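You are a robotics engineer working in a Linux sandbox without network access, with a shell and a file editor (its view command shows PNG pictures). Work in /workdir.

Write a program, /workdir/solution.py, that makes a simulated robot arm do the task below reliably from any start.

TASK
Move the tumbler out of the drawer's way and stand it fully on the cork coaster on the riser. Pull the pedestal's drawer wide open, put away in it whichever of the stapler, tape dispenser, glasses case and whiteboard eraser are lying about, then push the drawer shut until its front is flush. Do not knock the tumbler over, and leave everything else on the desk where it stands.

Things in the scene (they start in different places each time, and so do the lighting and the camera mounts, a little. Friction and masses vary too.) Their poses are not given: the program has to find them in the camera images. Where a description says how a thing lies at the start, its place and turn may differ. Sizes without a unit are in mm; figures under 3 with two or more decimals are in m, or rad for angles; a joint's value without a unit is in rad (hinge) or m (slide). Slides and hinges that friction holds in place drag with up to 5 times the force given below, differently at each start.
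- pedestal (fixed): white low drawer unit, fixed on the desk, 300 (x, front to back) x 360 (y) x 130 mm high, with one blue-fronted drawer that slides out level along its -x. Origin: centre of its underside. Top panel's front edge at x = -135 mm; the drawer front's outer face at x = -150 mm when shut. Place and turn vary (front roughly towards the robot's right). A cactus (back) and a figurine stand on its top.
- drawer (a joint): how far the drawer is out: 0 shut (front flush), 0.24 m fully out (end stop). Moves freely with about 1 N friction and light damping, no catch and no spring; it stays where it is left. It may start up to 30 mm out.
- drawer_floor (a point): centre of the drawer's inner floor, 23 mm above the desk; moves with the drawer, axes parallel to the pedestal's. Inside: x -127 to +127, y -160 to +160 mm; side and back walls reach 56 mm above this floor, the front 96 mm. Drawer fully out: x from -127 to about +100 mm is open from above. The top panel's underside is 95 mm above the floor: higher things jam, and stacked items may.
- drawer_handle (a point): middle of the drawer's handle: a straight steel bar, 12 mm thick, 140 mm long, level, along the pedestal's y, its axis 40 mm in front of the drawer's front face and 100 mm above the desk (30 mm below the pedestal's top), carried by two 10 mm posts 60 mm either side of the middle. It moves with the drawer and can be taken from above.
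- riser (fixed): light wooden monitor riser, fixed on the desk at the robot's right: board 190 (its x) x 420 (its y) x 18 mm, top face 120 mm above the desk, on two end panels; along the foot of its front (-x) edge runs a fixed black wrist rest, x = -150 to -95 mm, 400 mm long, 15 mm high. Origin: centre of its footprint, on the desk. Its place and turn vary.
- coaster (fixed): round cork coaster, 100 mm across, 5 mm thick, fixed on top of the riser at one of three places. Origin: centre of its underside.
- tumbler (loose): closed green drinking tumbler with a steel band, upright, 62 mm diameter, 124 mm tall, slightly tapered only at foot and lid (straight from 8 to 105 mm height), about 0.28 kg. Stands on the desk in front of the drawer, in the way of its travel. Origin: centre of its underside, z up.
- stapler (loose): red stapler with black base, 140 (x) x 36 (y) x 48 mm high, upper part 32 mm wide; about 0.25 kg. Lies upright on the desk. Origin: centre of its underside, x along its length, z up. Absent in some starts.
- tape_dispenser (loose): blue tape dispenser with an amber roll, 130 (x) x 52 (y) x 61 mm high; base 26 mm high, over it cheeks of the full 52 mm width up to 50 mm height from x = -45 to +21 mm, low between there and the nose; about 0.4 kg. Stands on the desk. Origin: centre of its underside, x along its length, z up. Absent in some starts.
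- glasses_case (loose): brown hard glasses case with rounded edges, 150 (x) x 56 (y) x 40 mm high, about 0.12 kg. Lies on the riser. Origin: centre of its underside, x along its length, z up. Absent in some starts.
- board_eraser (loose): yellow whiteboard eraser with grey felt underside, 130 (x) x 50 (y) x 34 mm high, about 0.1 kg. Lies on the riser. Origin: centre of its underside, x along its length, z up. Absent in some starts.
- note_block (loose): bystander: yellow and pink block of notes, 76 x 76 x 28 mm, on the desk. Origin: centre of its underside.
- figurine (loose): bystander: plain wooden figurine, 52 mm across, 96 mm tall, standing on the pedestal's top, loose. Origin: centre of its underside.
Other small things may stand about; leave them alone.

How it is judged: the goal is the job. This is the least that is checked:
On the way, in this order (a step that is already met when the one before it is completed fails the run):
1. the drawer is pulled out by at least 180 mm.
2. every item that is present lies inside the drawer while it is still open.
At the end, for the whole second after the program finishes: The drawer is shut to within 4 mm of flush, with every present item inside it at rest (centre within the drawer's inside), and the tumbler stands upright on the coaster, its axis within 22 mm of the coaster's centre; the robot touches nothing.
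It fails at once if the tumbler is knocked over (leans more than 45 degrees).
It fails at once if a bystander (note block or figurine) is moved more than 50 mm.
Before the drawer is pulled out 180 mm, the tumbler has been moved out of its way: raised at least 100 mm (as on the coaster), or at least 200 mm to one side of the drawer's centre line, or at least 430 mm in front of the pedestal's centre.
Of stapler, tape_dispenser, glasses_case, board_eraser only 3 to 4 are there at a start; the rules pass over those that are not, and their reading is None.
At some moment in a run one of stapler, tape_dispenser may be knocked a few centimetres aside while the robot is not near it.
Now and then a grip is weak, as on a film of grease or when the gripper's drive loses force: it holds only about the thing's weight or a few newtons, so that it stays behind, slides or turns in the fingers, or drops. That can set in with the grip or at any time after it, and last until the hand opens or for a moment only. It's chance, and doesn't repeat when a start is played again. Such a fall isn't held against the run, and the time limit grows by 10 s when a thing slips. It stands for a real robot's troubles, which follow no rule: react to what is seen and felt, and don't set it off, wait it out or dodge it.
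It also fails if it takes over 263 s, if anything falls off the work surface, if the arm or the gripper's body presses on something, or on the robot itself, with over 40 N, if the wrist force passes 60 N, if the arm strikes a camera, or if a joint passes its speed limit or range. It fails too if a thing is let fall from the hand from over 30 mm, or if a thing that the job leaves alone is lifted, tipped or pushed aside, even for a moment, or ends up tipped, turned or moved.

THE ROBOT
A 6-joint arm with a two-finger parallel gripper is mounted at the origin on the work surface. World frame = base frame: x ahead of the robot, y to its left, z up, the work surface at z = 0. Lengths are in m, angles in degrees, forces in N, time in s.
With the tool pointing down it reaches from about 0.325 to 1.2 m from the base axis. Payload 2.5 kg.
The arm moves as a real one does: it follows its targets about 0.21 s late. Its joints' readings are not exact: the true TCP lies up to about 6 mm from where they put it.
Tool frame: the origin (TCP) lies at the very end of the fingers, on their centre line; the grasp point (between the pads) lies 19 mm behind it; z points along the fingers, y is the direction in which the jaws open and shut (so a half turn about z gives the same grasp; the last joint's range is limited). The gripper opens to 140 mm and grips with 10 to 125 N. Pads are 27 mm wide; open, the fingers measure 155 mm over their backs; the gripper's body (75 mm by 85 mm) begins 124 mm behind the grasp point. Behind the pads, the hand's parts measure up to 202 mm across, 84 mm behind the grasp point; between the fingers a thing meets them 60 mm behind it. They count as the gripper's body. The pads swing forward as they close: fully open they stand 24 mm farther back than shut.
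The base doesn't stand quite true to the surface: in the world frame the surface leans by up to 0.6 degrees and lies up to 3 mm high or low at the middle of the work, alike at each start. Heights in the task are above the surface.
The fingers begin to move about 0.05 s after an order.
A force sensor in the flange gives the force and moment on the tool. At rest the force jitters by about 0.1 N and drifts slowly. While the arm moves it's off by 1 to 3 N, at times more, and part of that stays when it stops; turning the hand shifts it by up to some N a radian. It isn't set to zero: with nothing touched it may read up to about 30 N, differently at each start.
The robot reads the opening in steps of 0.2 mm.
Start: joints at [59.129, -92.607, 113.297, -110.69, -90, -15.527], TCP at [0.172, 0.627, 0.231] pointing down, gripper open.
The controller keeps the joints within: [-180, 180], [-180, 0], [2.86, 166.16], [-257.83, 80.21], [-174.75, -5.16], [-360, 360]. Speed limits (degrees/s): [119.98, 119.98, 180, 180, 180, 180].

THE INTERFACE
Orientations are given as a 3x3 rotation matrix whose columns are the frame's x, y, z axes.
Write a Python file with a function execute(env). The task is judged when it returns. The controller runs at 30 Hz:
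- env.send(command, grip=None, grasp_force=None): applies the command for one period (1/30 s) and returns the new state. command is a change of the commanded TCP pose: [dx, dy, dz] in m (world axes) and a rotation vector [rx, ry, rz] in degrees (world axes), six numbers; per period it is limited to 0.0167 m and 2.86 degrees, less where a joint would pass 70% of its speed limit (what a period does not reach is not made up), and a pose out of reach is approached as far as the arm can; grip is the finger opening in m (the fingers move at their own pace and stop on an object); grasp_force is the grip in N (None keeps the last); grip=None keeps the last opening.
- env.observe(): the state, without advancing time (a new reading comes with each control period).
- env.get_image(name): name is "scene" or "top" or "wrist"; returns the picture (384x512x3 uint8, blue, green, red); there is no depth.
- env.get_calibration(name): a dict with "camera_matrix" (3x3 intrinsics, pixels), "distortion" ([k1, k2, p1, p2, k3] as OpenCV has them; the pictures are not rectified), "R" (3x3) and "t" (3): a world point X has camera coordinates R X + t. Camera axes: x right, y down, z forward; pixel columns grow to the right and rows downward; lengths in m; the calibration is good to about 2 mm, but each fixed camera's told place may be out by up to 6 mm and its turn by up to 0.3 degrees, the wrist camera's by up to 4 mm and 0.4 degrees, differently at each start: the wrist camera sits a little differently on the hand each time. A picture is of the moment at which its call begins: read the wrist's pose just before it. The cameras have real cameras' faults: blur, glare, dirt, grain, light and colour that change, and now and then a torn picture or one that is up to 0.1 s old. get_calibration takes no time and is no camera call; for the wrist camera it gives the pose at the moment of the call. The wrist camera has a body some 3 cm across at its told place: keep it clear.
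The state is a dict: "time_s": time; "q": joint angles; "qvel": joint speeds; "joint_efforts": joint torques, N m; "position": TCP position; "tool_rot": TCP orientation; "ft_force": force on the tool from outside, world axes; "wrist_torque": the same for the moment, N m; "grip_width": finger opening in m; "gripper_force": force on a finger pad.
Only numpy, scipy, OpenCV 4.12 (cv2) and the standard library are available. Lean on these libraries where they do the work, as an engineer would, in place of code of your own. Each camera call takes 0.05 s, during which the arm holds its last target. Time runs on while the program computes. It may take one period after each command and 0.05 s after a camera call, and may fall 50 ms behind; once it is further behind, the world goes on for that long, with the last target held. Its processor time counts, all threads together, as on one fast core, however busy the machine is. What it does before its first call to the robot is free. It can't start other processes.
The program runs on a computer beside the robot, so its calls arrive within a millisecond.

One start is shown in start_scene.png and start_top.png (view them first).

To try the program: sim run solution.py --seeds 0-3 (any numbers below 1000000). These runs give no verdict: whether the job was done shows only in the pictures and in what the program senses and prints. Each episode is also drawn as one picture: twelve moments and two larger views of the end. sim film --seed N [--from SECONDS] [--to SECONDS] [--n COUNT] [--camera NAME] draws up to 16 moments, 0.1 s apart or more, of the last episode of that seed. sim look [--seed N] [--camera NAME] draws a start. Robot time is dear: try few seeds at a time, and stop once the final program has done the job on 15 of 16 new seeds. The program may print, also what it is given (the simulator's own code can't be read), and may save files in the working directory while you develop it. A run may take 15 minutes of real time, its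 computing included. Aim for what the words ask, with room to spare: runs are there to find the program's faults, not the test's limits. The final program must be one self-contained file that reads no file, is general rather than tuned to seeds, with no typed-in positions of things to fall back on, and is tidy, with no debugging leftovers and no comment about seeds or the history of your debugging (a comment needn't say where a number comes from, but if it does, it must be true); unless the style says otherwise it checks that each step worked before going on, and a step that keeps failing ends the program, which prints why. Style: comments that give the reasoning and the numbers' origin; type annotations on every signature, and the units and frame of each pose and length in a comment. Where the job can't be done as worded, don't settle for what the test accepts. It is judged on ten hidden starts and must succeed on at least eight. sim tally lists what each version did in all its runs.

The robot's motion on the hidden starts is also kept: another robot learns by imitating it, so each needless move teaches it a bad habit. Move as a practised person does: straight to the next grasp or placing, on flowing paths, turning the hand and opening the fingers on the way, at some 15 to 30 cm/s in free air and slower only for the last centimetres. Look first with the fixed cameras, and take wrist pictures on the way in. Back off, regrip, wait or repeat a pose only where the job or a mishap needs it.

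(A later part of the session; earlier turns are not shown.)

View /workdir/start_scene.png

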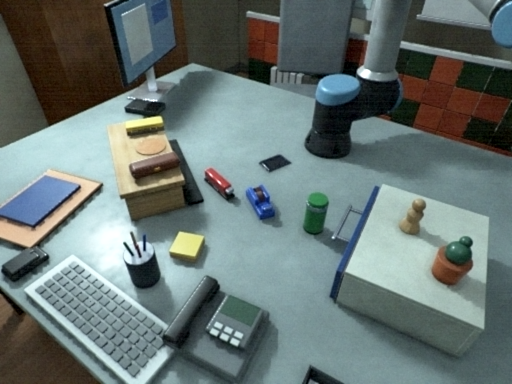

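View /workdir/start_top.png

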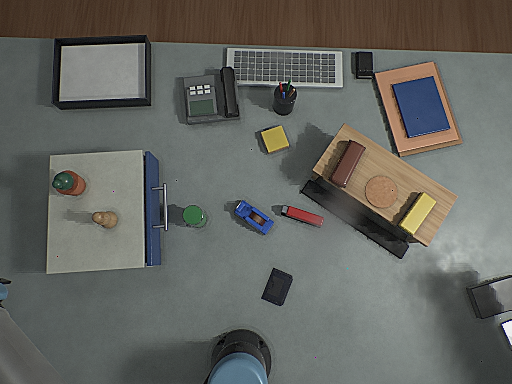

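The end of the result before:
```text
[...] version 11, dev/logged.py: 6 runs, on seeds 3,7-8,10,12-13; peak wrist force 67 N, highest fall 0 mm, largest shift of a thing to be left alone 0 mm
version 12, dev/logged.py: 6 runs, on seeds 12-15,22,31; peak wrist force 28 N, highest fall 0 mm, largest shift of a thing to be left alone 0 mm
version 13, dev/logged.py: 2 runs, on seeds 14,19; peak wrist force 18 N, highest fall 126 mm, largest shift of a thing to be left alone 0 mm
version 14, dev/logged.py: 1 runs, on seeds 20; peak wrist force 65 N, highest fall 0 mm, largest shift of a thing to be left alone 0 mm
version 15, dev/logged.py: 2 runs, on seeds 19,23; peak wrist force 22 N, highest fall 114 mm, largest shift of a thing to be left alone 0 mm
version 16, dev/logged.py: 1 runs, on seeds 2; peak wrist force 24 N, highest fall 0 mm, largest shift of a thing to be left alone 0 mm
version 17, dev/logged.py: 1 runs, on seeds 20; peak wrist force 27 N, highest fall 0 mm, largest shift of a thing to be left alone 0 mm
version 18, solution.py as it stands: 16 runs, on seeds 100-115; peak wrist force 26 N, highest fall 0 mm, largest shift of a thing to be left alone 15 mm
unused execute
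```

```bash
cd /workdir && for p in 100:59.5 101:52 102:64 103:65.5 104:57 105:73.9 106:59 107:56.4 108:56 109:54.8 110:69.8 111:55.5 112:53.4 113:67.3 114:57.6 115:74.3; do sim film --seed ${p%:*} --from 0 --to ${p#*:} --n 2 --camera top; done | tee data/parts.txt
python3 - <<'E'
import cv2,numpy as np
fs=[l.split()[-1] for l in open('/workdir/data/parts.txt')]
ts=[]
for f in fs:
    im=cv2.imread(f); h,w=im.shape[:2]
    a,b=im[:450,:600],im[:450,600:1200]
    g=lambda x:(lambda y:y/np.median(y)*128)(cv2.cvtColor(x,cv2.COLOR_BGR2GRAY).astype(np.float32))
    A,B=g(a),g(b)
    t=np.dstack([B,B,A]).clip(0,255).astype(np.uint8)[50:380,70:420].copy()
    cv2.putText(t,f[-7:-4],(3,15),0,.5,(0,255,255),1); ts.append(t)
print(im.shape)
cv2.imwrite('/workdir/pics/d.png',np.vstack([np.hstack(ts[i:i+4]) for i in range(0,16,4)]))
E
```

View /workdir/pics/d.png

```text
picture: /workdir/pics/part_6_100.png
picture: /workdir/pics/part_7_101.png
picture: /workdir/pics/part_8_102.png
picture: /workdir/pics/part_9_103.png
picture: /workdir/pics/part_10_104.png
picture: /workdir/pics/part_11_105.png
picture: /workdir/pics/part_12_106.png
picture: /workdir/pics/part_13_107.png
picture: /workdir/pics/part_14_108.png
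picture: /workdir/pics/part_15_109.png
picture: /workdir/pics/part_16_110.png
picture: /workdir/pics/part_17_111.png
picture: /workdir/pics/part_18_112.png
picture: /workdir/pics/part_19_113.png
picture: /workdir/pics/part_20_114.png
picture: /workdir/pics/part_21_115.png
(450, 1200, 3)
```

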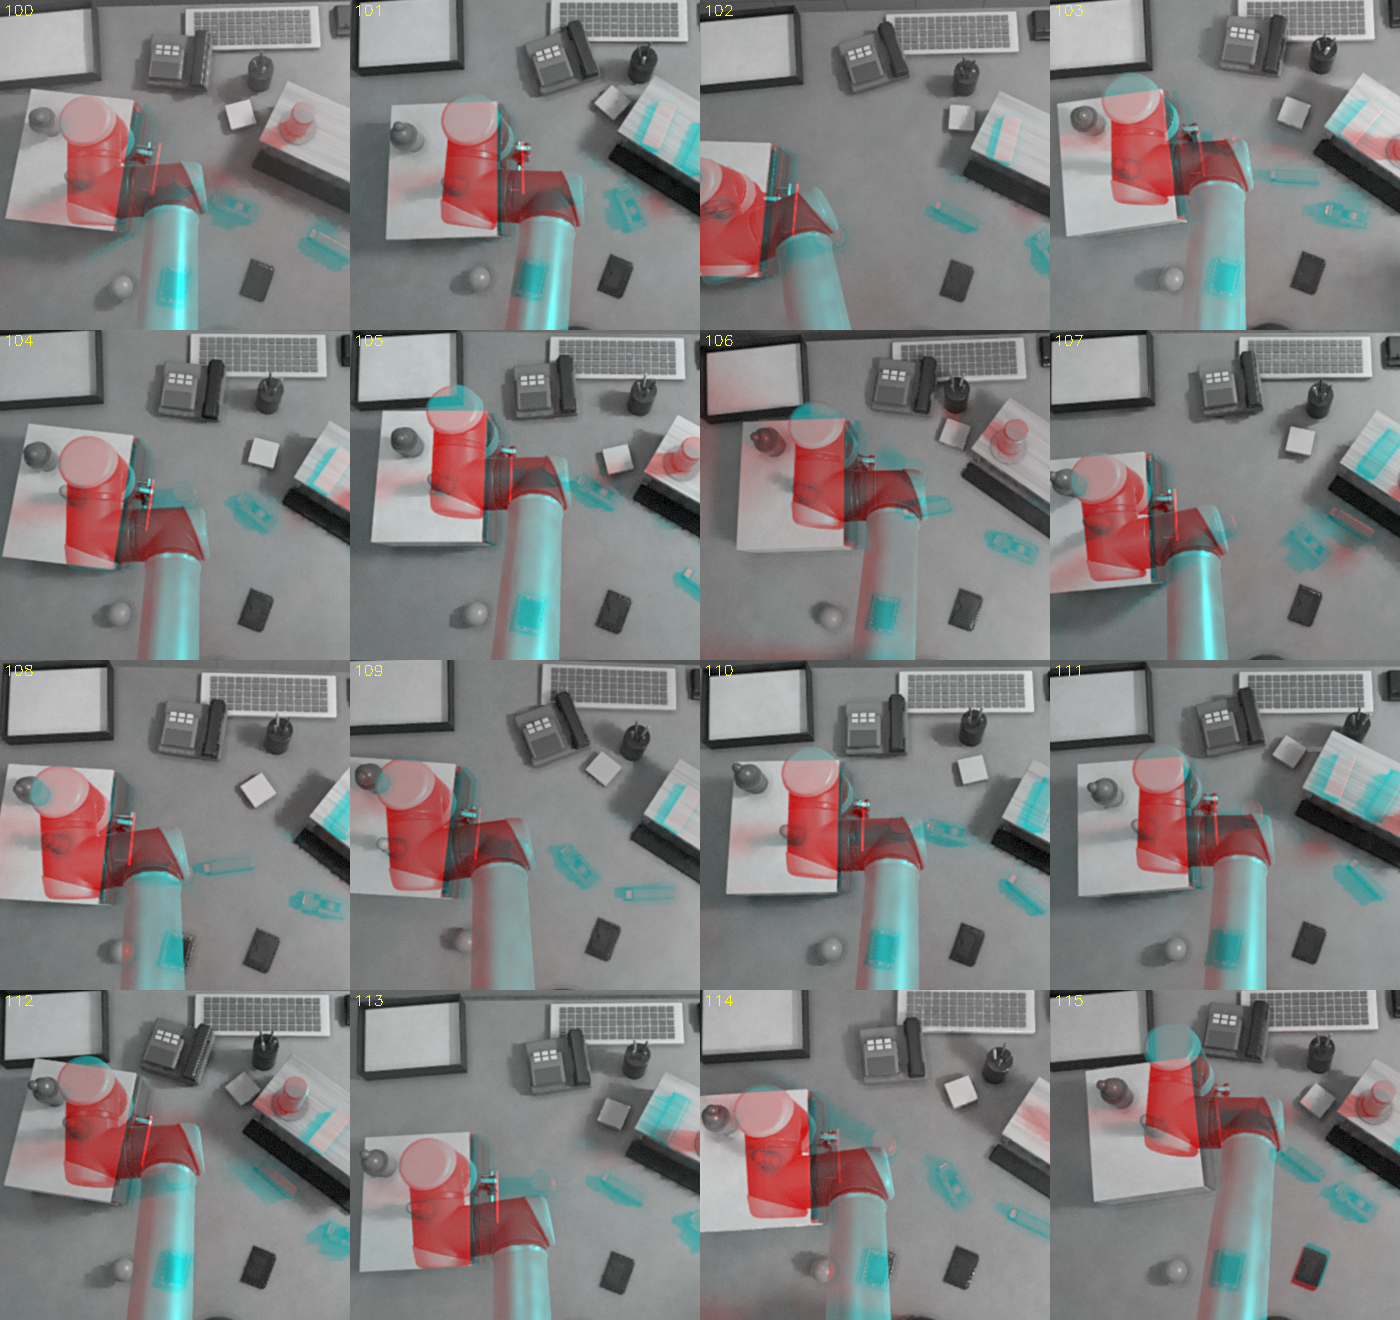

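```bash
cd /workdir && sim film --seed 115 --from 14 --to 22 --n 9 --camera wrist; sim film --seed 115 --from 0 --to 33 --n 4 --camera top; ls dev; cat dev/t2.py; cat dev/cap*.py; ls data | head -50
```

```text
picture: /workdir/pics/part_22_115.png
picture: /workdir/pics/part_23_115.png
askew.py
cap.py
dim.py
drop.py
ed.py
hooks.py
inject.py
ld.py
lg.py
logged.py
p1.py
peek.py
run.sh
runa.sh
runi.sh
t1.py
t2.py
tail.py
touch.py
tum.py
wr.py
zoom.py
import sys,pickle,glob,time; sys.path.insert(0,'.')
from solution import *
cv2.setNumThreads(1)
np.set_printoptions(precision=3,suppress=True,linewidth=200)
S=[int(a) for a in sys.argv[1:]] or sorted(int(f[6:-4]) for f in glob.glob('data/s*.pkl'))
tiles=[]
import solution
L=solution.locate;out=[]
def loc(*a):
    r=L(*a);out.append(f'{a[1].name[:4]} {r[1]:.2f}'+(str(r[0].pose) if .03<r[1]<.2 and a[1] in (STAPLER,TAPE) else ''));return r
solution.locate=loc
RV=solution.rim_votes;acc=[]
def rv(v,k,c):
    r=RV(v,k,c);acc.append(r)
    if len(acc)==2:
        s=sum(acc);acc.clear();out.append(f'votes {s.max():.2f}/{s[np.linalg.norm(c-c[s.argmax()],axis=1)>.02].max():.2f}')
    return r
solution.rim_votes=rv
for s in S:
    d=pickle.load(open(f'data/s{s}.pkl','rb')); t0=time.time();out.clear()
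    im={n:np.median(d[n],0).astype('uint8') for n in('top','scene')}
    top,scene=[View(im[n],d[n+'_cal']) for n in('top','scene')]
    try: D=Desk([top,scene])
    except Exception as e: print(s,out,repr(e));continue
    t1=time.time()
    T=[Thing(t.kind,t.pose) for t in [D.riser,D.front,D.tumbler,D.coaster,D.notes,*D.items]]
    D.tumbler.pose=shifted(D.coaster.pose,z=.005)
    o=f'out {D.out*1e3:.0f} pull {D.free_pull([]):.3f} {D.free_pull(D.items):.3f}'
    for it in D.items:
        if D.free_pull([it])<WIDE_OPEN:
            p=D.parking_place(it);o+=f' park {np.linalg.norm((p-it.pose)[:2]):.2f}';it.pose=p;T.append(it)
    pull=D.free_pull(D.items);T.append(Thing(FRONT,D.front_at(pull)))
    D.slide_to(pull);o+=' open '+' '.join(f'{(D.grasp(i)[1]-i.kind.size[1])*1e3:.0f}' for i in D.items)
    print(s,' '.join(out),to_local(D.riser.pose,D.coaster.pose[:3])[:2],o,f'{t1-t0:.2f} {time.time()-t1:.2f}')
    big=cv2.resize(im['top'],None,fx=2,fy=2,interpolation=cv2.INTER_CUBIC)
    for t in T:
        h=cv2.convexHull(((top.project(to_world(t.pose,t.kind.hull))*2+.5)*16).astype('int32'));cv2.polylines(big,[h],True,(255,0,255),1,cv2.LINE_AA,4)
    tiles.append(cv2.putText(cv2.resize(big[170:600,60:960],None,fx=.55,fy=.55,interpolation=cv2.INTER_AREA),str(s),(5,20),0,.7,(0,0,255),2))
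tiles+= [tiles[0]*0]*(-len(tiles)%4)
cv2.imwrite(f'pics/o0.png',np.vstack([np.hstack(tiles[r:r+4]) for r in range(0,len(tiles),4)]))
import pickle, os, numpy as np
def execute(env):
    d={'state':env.observe()}
    for n in ('top','scene'):
        d[n]=[env.get_image(n) for _ in range(3)]
        d[n+'_cal']=env.get_calibration(n)
    i=int(abs(d['top_cal']['t'][0])*1e9)%100000
    pickle.dump(d,open(f'/workdir/data/cap_{i}.pkl','wb'))
    print('saved',i)
last.txt
looks.txt
parts.txt
peek.pkl
r0.pkl
r1.pkl
r10.pkl
r11.pkl
r12.pkl
r13.pkl
r14.pkl
r15.pkl
r16.pkl
r19.pkl
r2.pkl
r20.pkl
r22.pkl
r23.pkl
r25.pkl
r3.pkl
r31.pkl
r37.pkl
r4.pkl
r45.pkl
r5.pkl
r6.pkl
r7.pkl
r8.pkl
r9.pkl
ri14.pkl
ri19.pkl
s0.pkl
s1.pkl
s10.pkl
s11.pkl
s16.pkl
s18.pkl
s2.pkl
s22.pkl
s25.pkl
s28.pkl
s3.pkl
s31.pkl
s32.pkl
s34.pkl
s35.pkl
s37.pkl
s38.pkl
s39.pkl
s4.pkl
```

View /workdir/pics/part_22_115.png

View /workdir/pics/part_23_115.png

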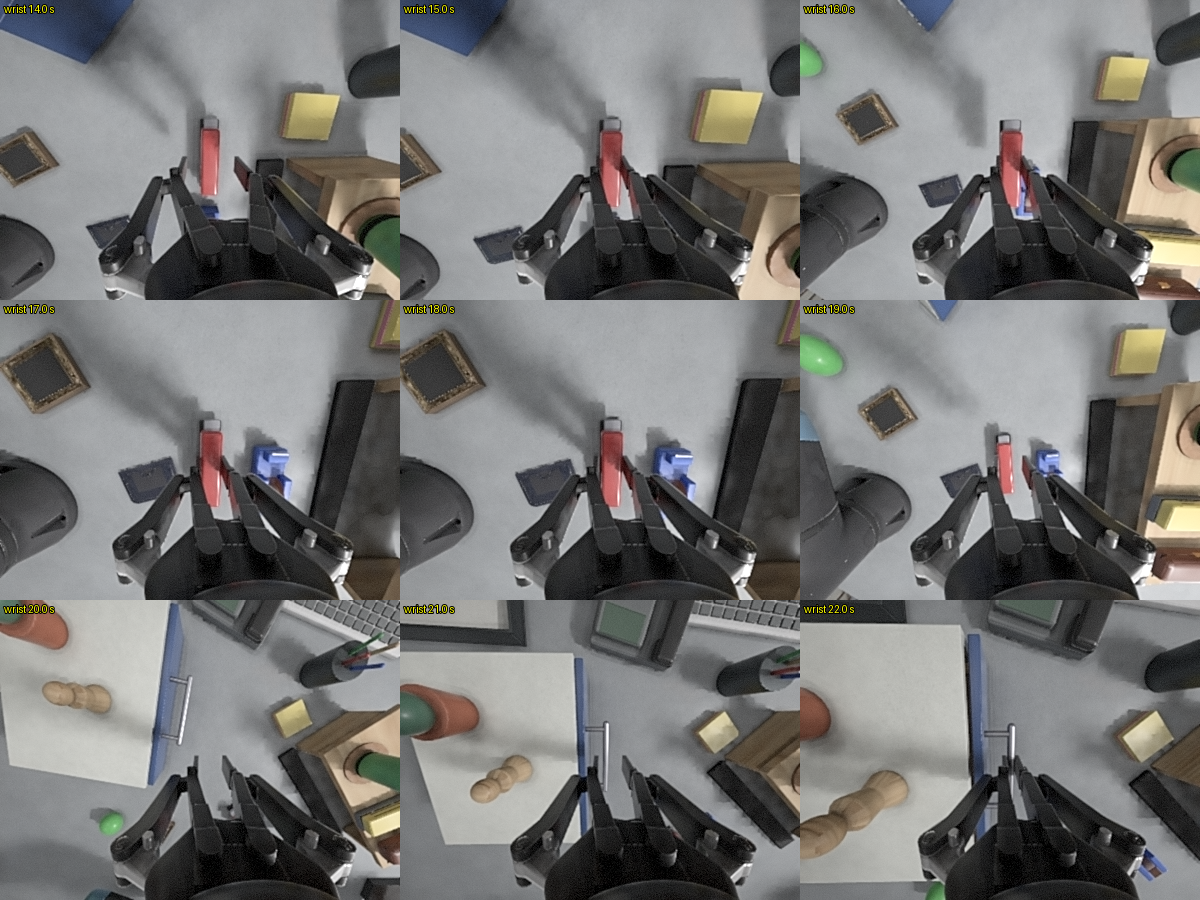

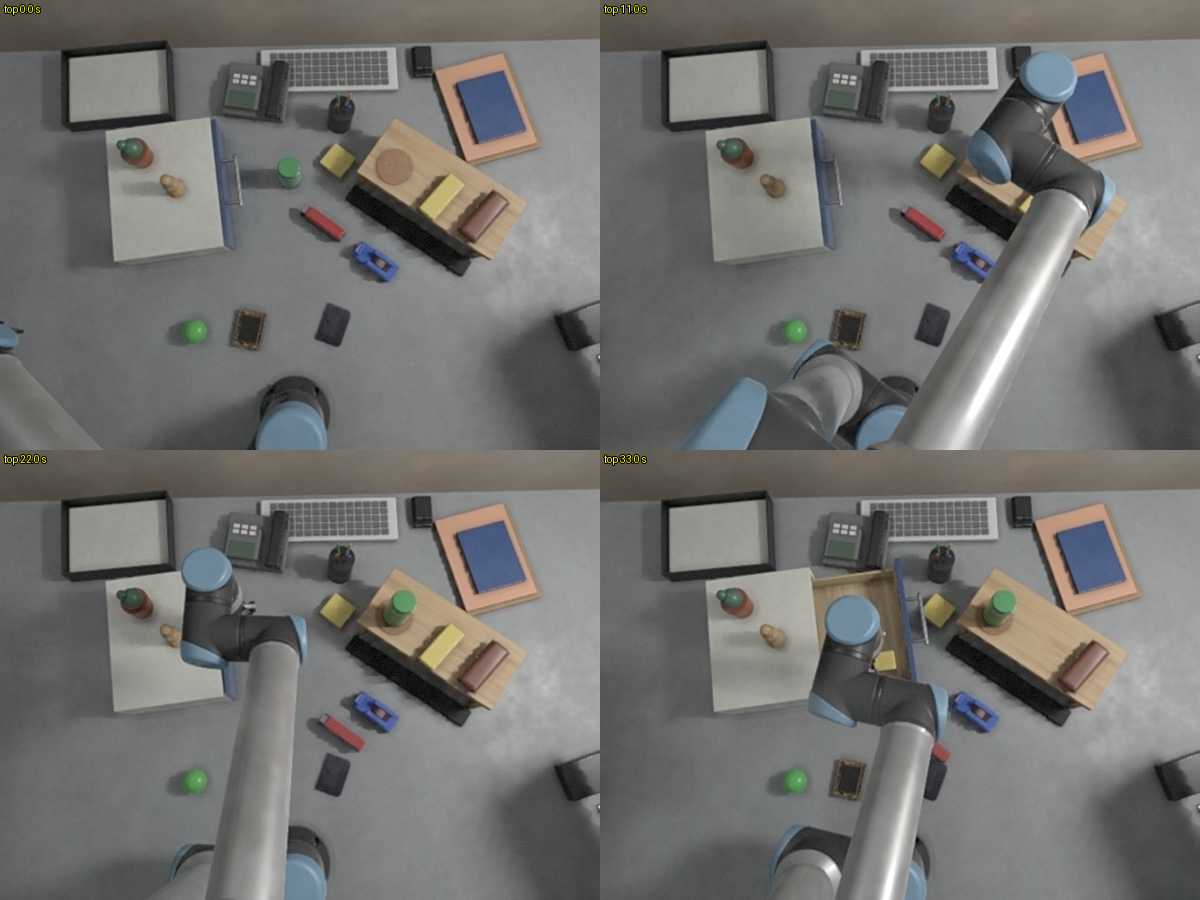

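```bash
cd /workdir && sim film --seed 115 --from 22 --to 33 --n 12 --camera scene; for p in 100:59.5 101:52 102:64 103:65.5 104:57 105:73.9 106:59 107:56.4 108:56 109:54.8 110:69.8 111:55.5 112:53.4 113:67.3 114:57.6 115:74.3; do sim film --seed ${p%:*} --from 0 --to ${p#*:} --n 2 --camera scene; done > data/parts.txt
python3 - <<'E'
import cv2,numpy as np
fs=[l.split()[-1] for l in open('/workdir/data/parts.txt')]
ts=[]
for f in fs:
    im=cv2.imread(f)
    a,b=im[:450,:600],im[:450,600:1200]
    g=lambda x:(lambda y:y/np.median(y)*128)(cv2.cvtColor(x,cv2.COLOR_BGR2GRAY).astype(np.float32))
    A,B=g(a),g(b)
    t=np.dstack([B,B,A]).clip(0,255).astype(np.uint8)[160:400,200:600].copy()
    cv2.putText(t,f[-7:-4],(3,15),0,.5,(0,255,255),1); ts.append(t)
cv2.imwrite('/workdir/pics/d.png',np.vstack([np.hstack(ts[i:i+4]) for i in range(0,16,4)]))
E
```

View /workdir/pics/part_24_115.png

View /workdir/pics/d.png

```text
picture: /workdir/pics/part_24_115.png
```

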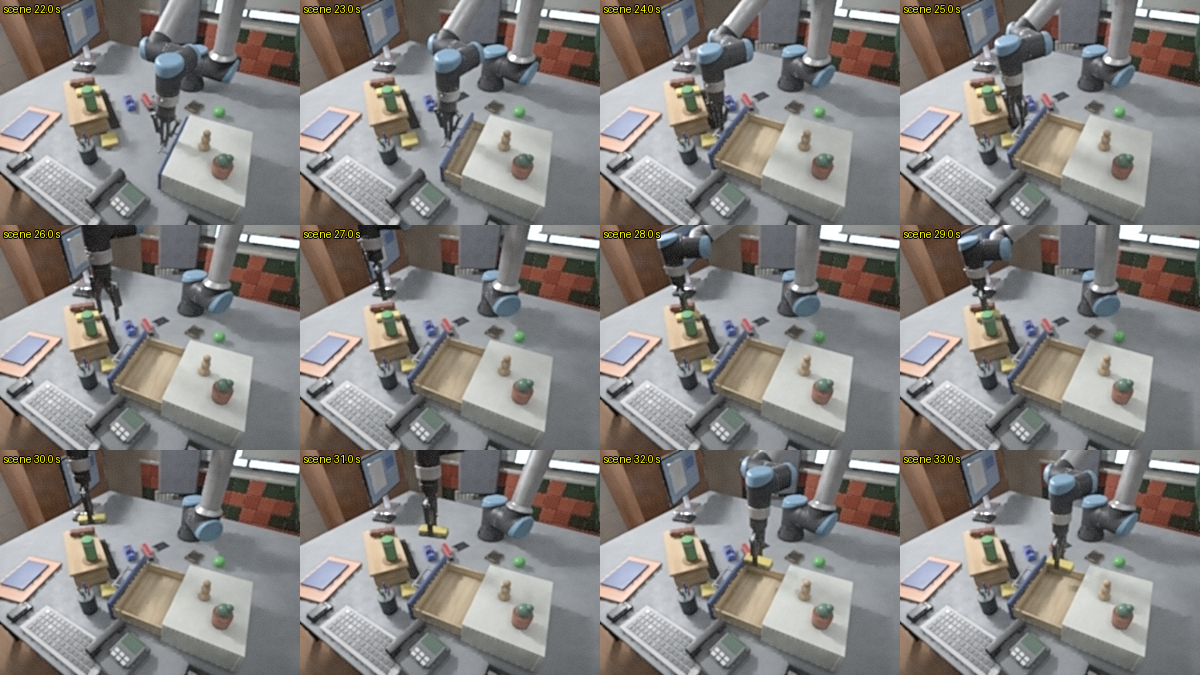

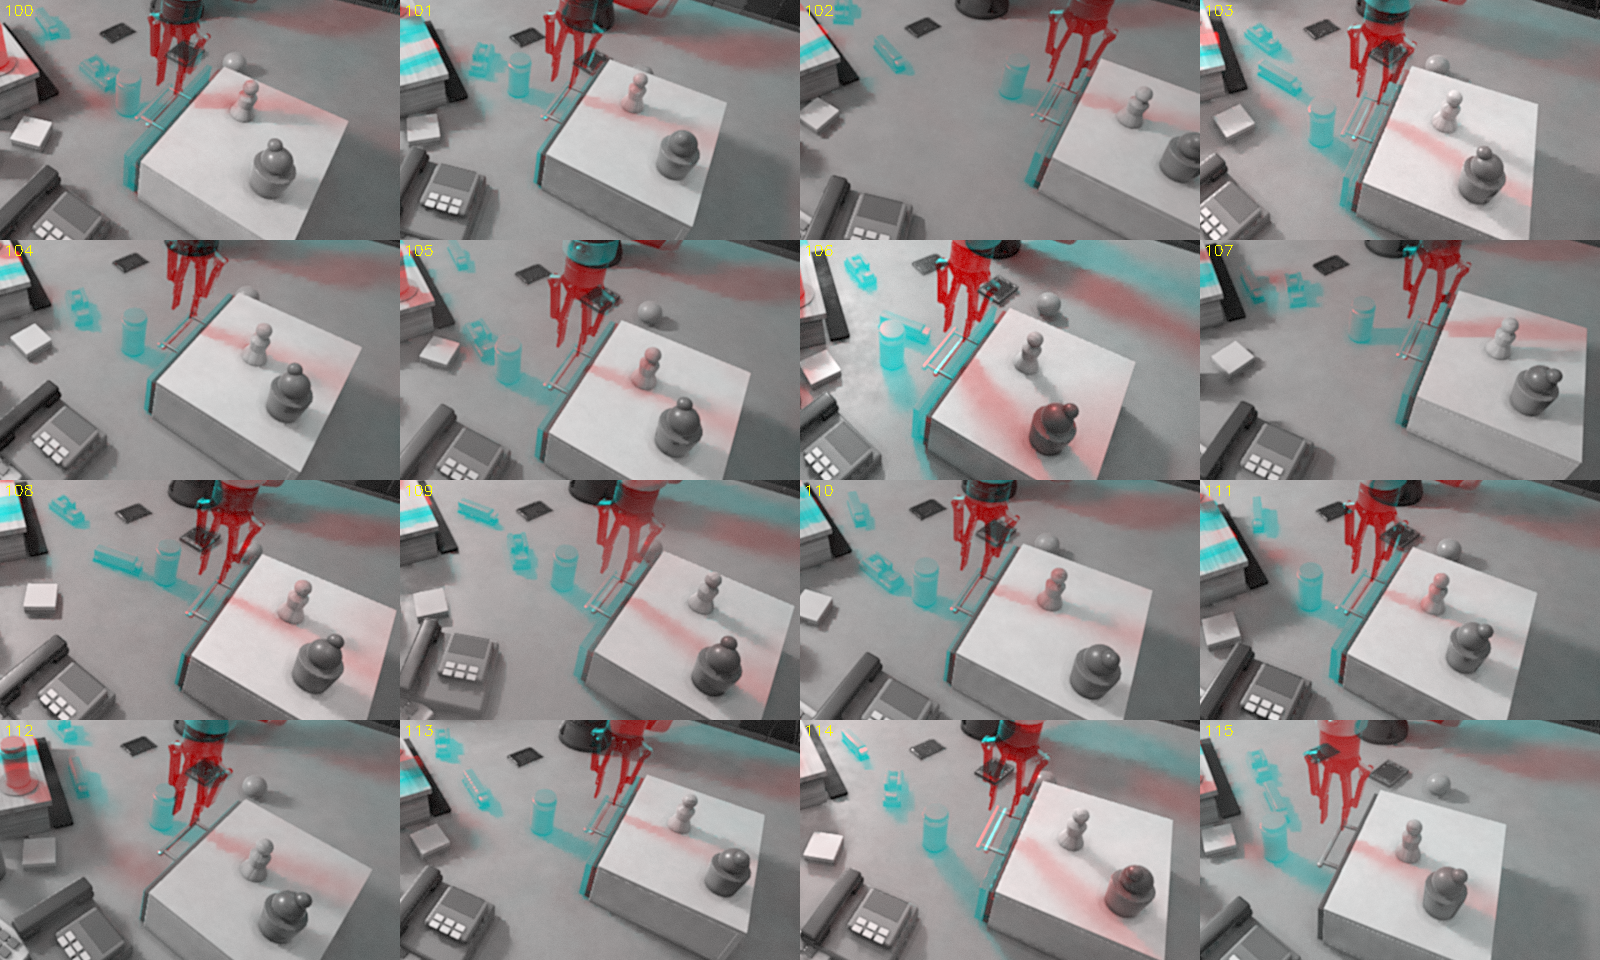

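```bash
cd /workdir && sim film --seed 115 --from 31.2 --to 33.4 --n 12 --camera wrist
```

View /workdir/pics/part_41_115.png

```text
picture: /workdir/pics/part_41_115.png
```

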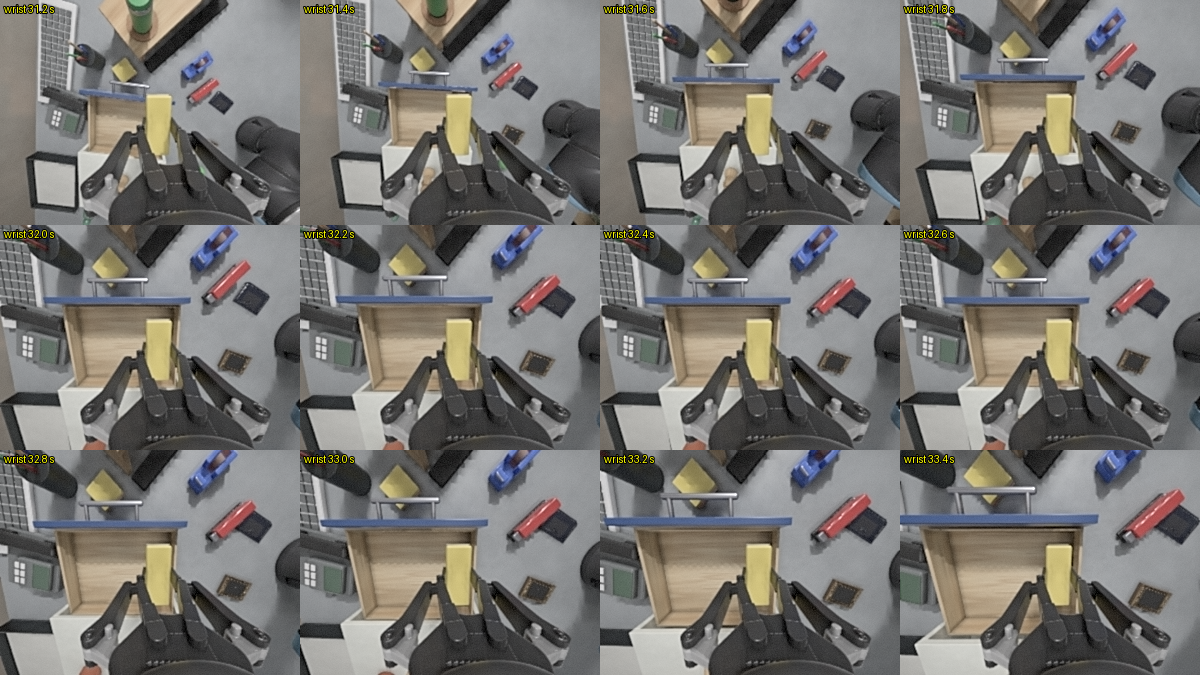

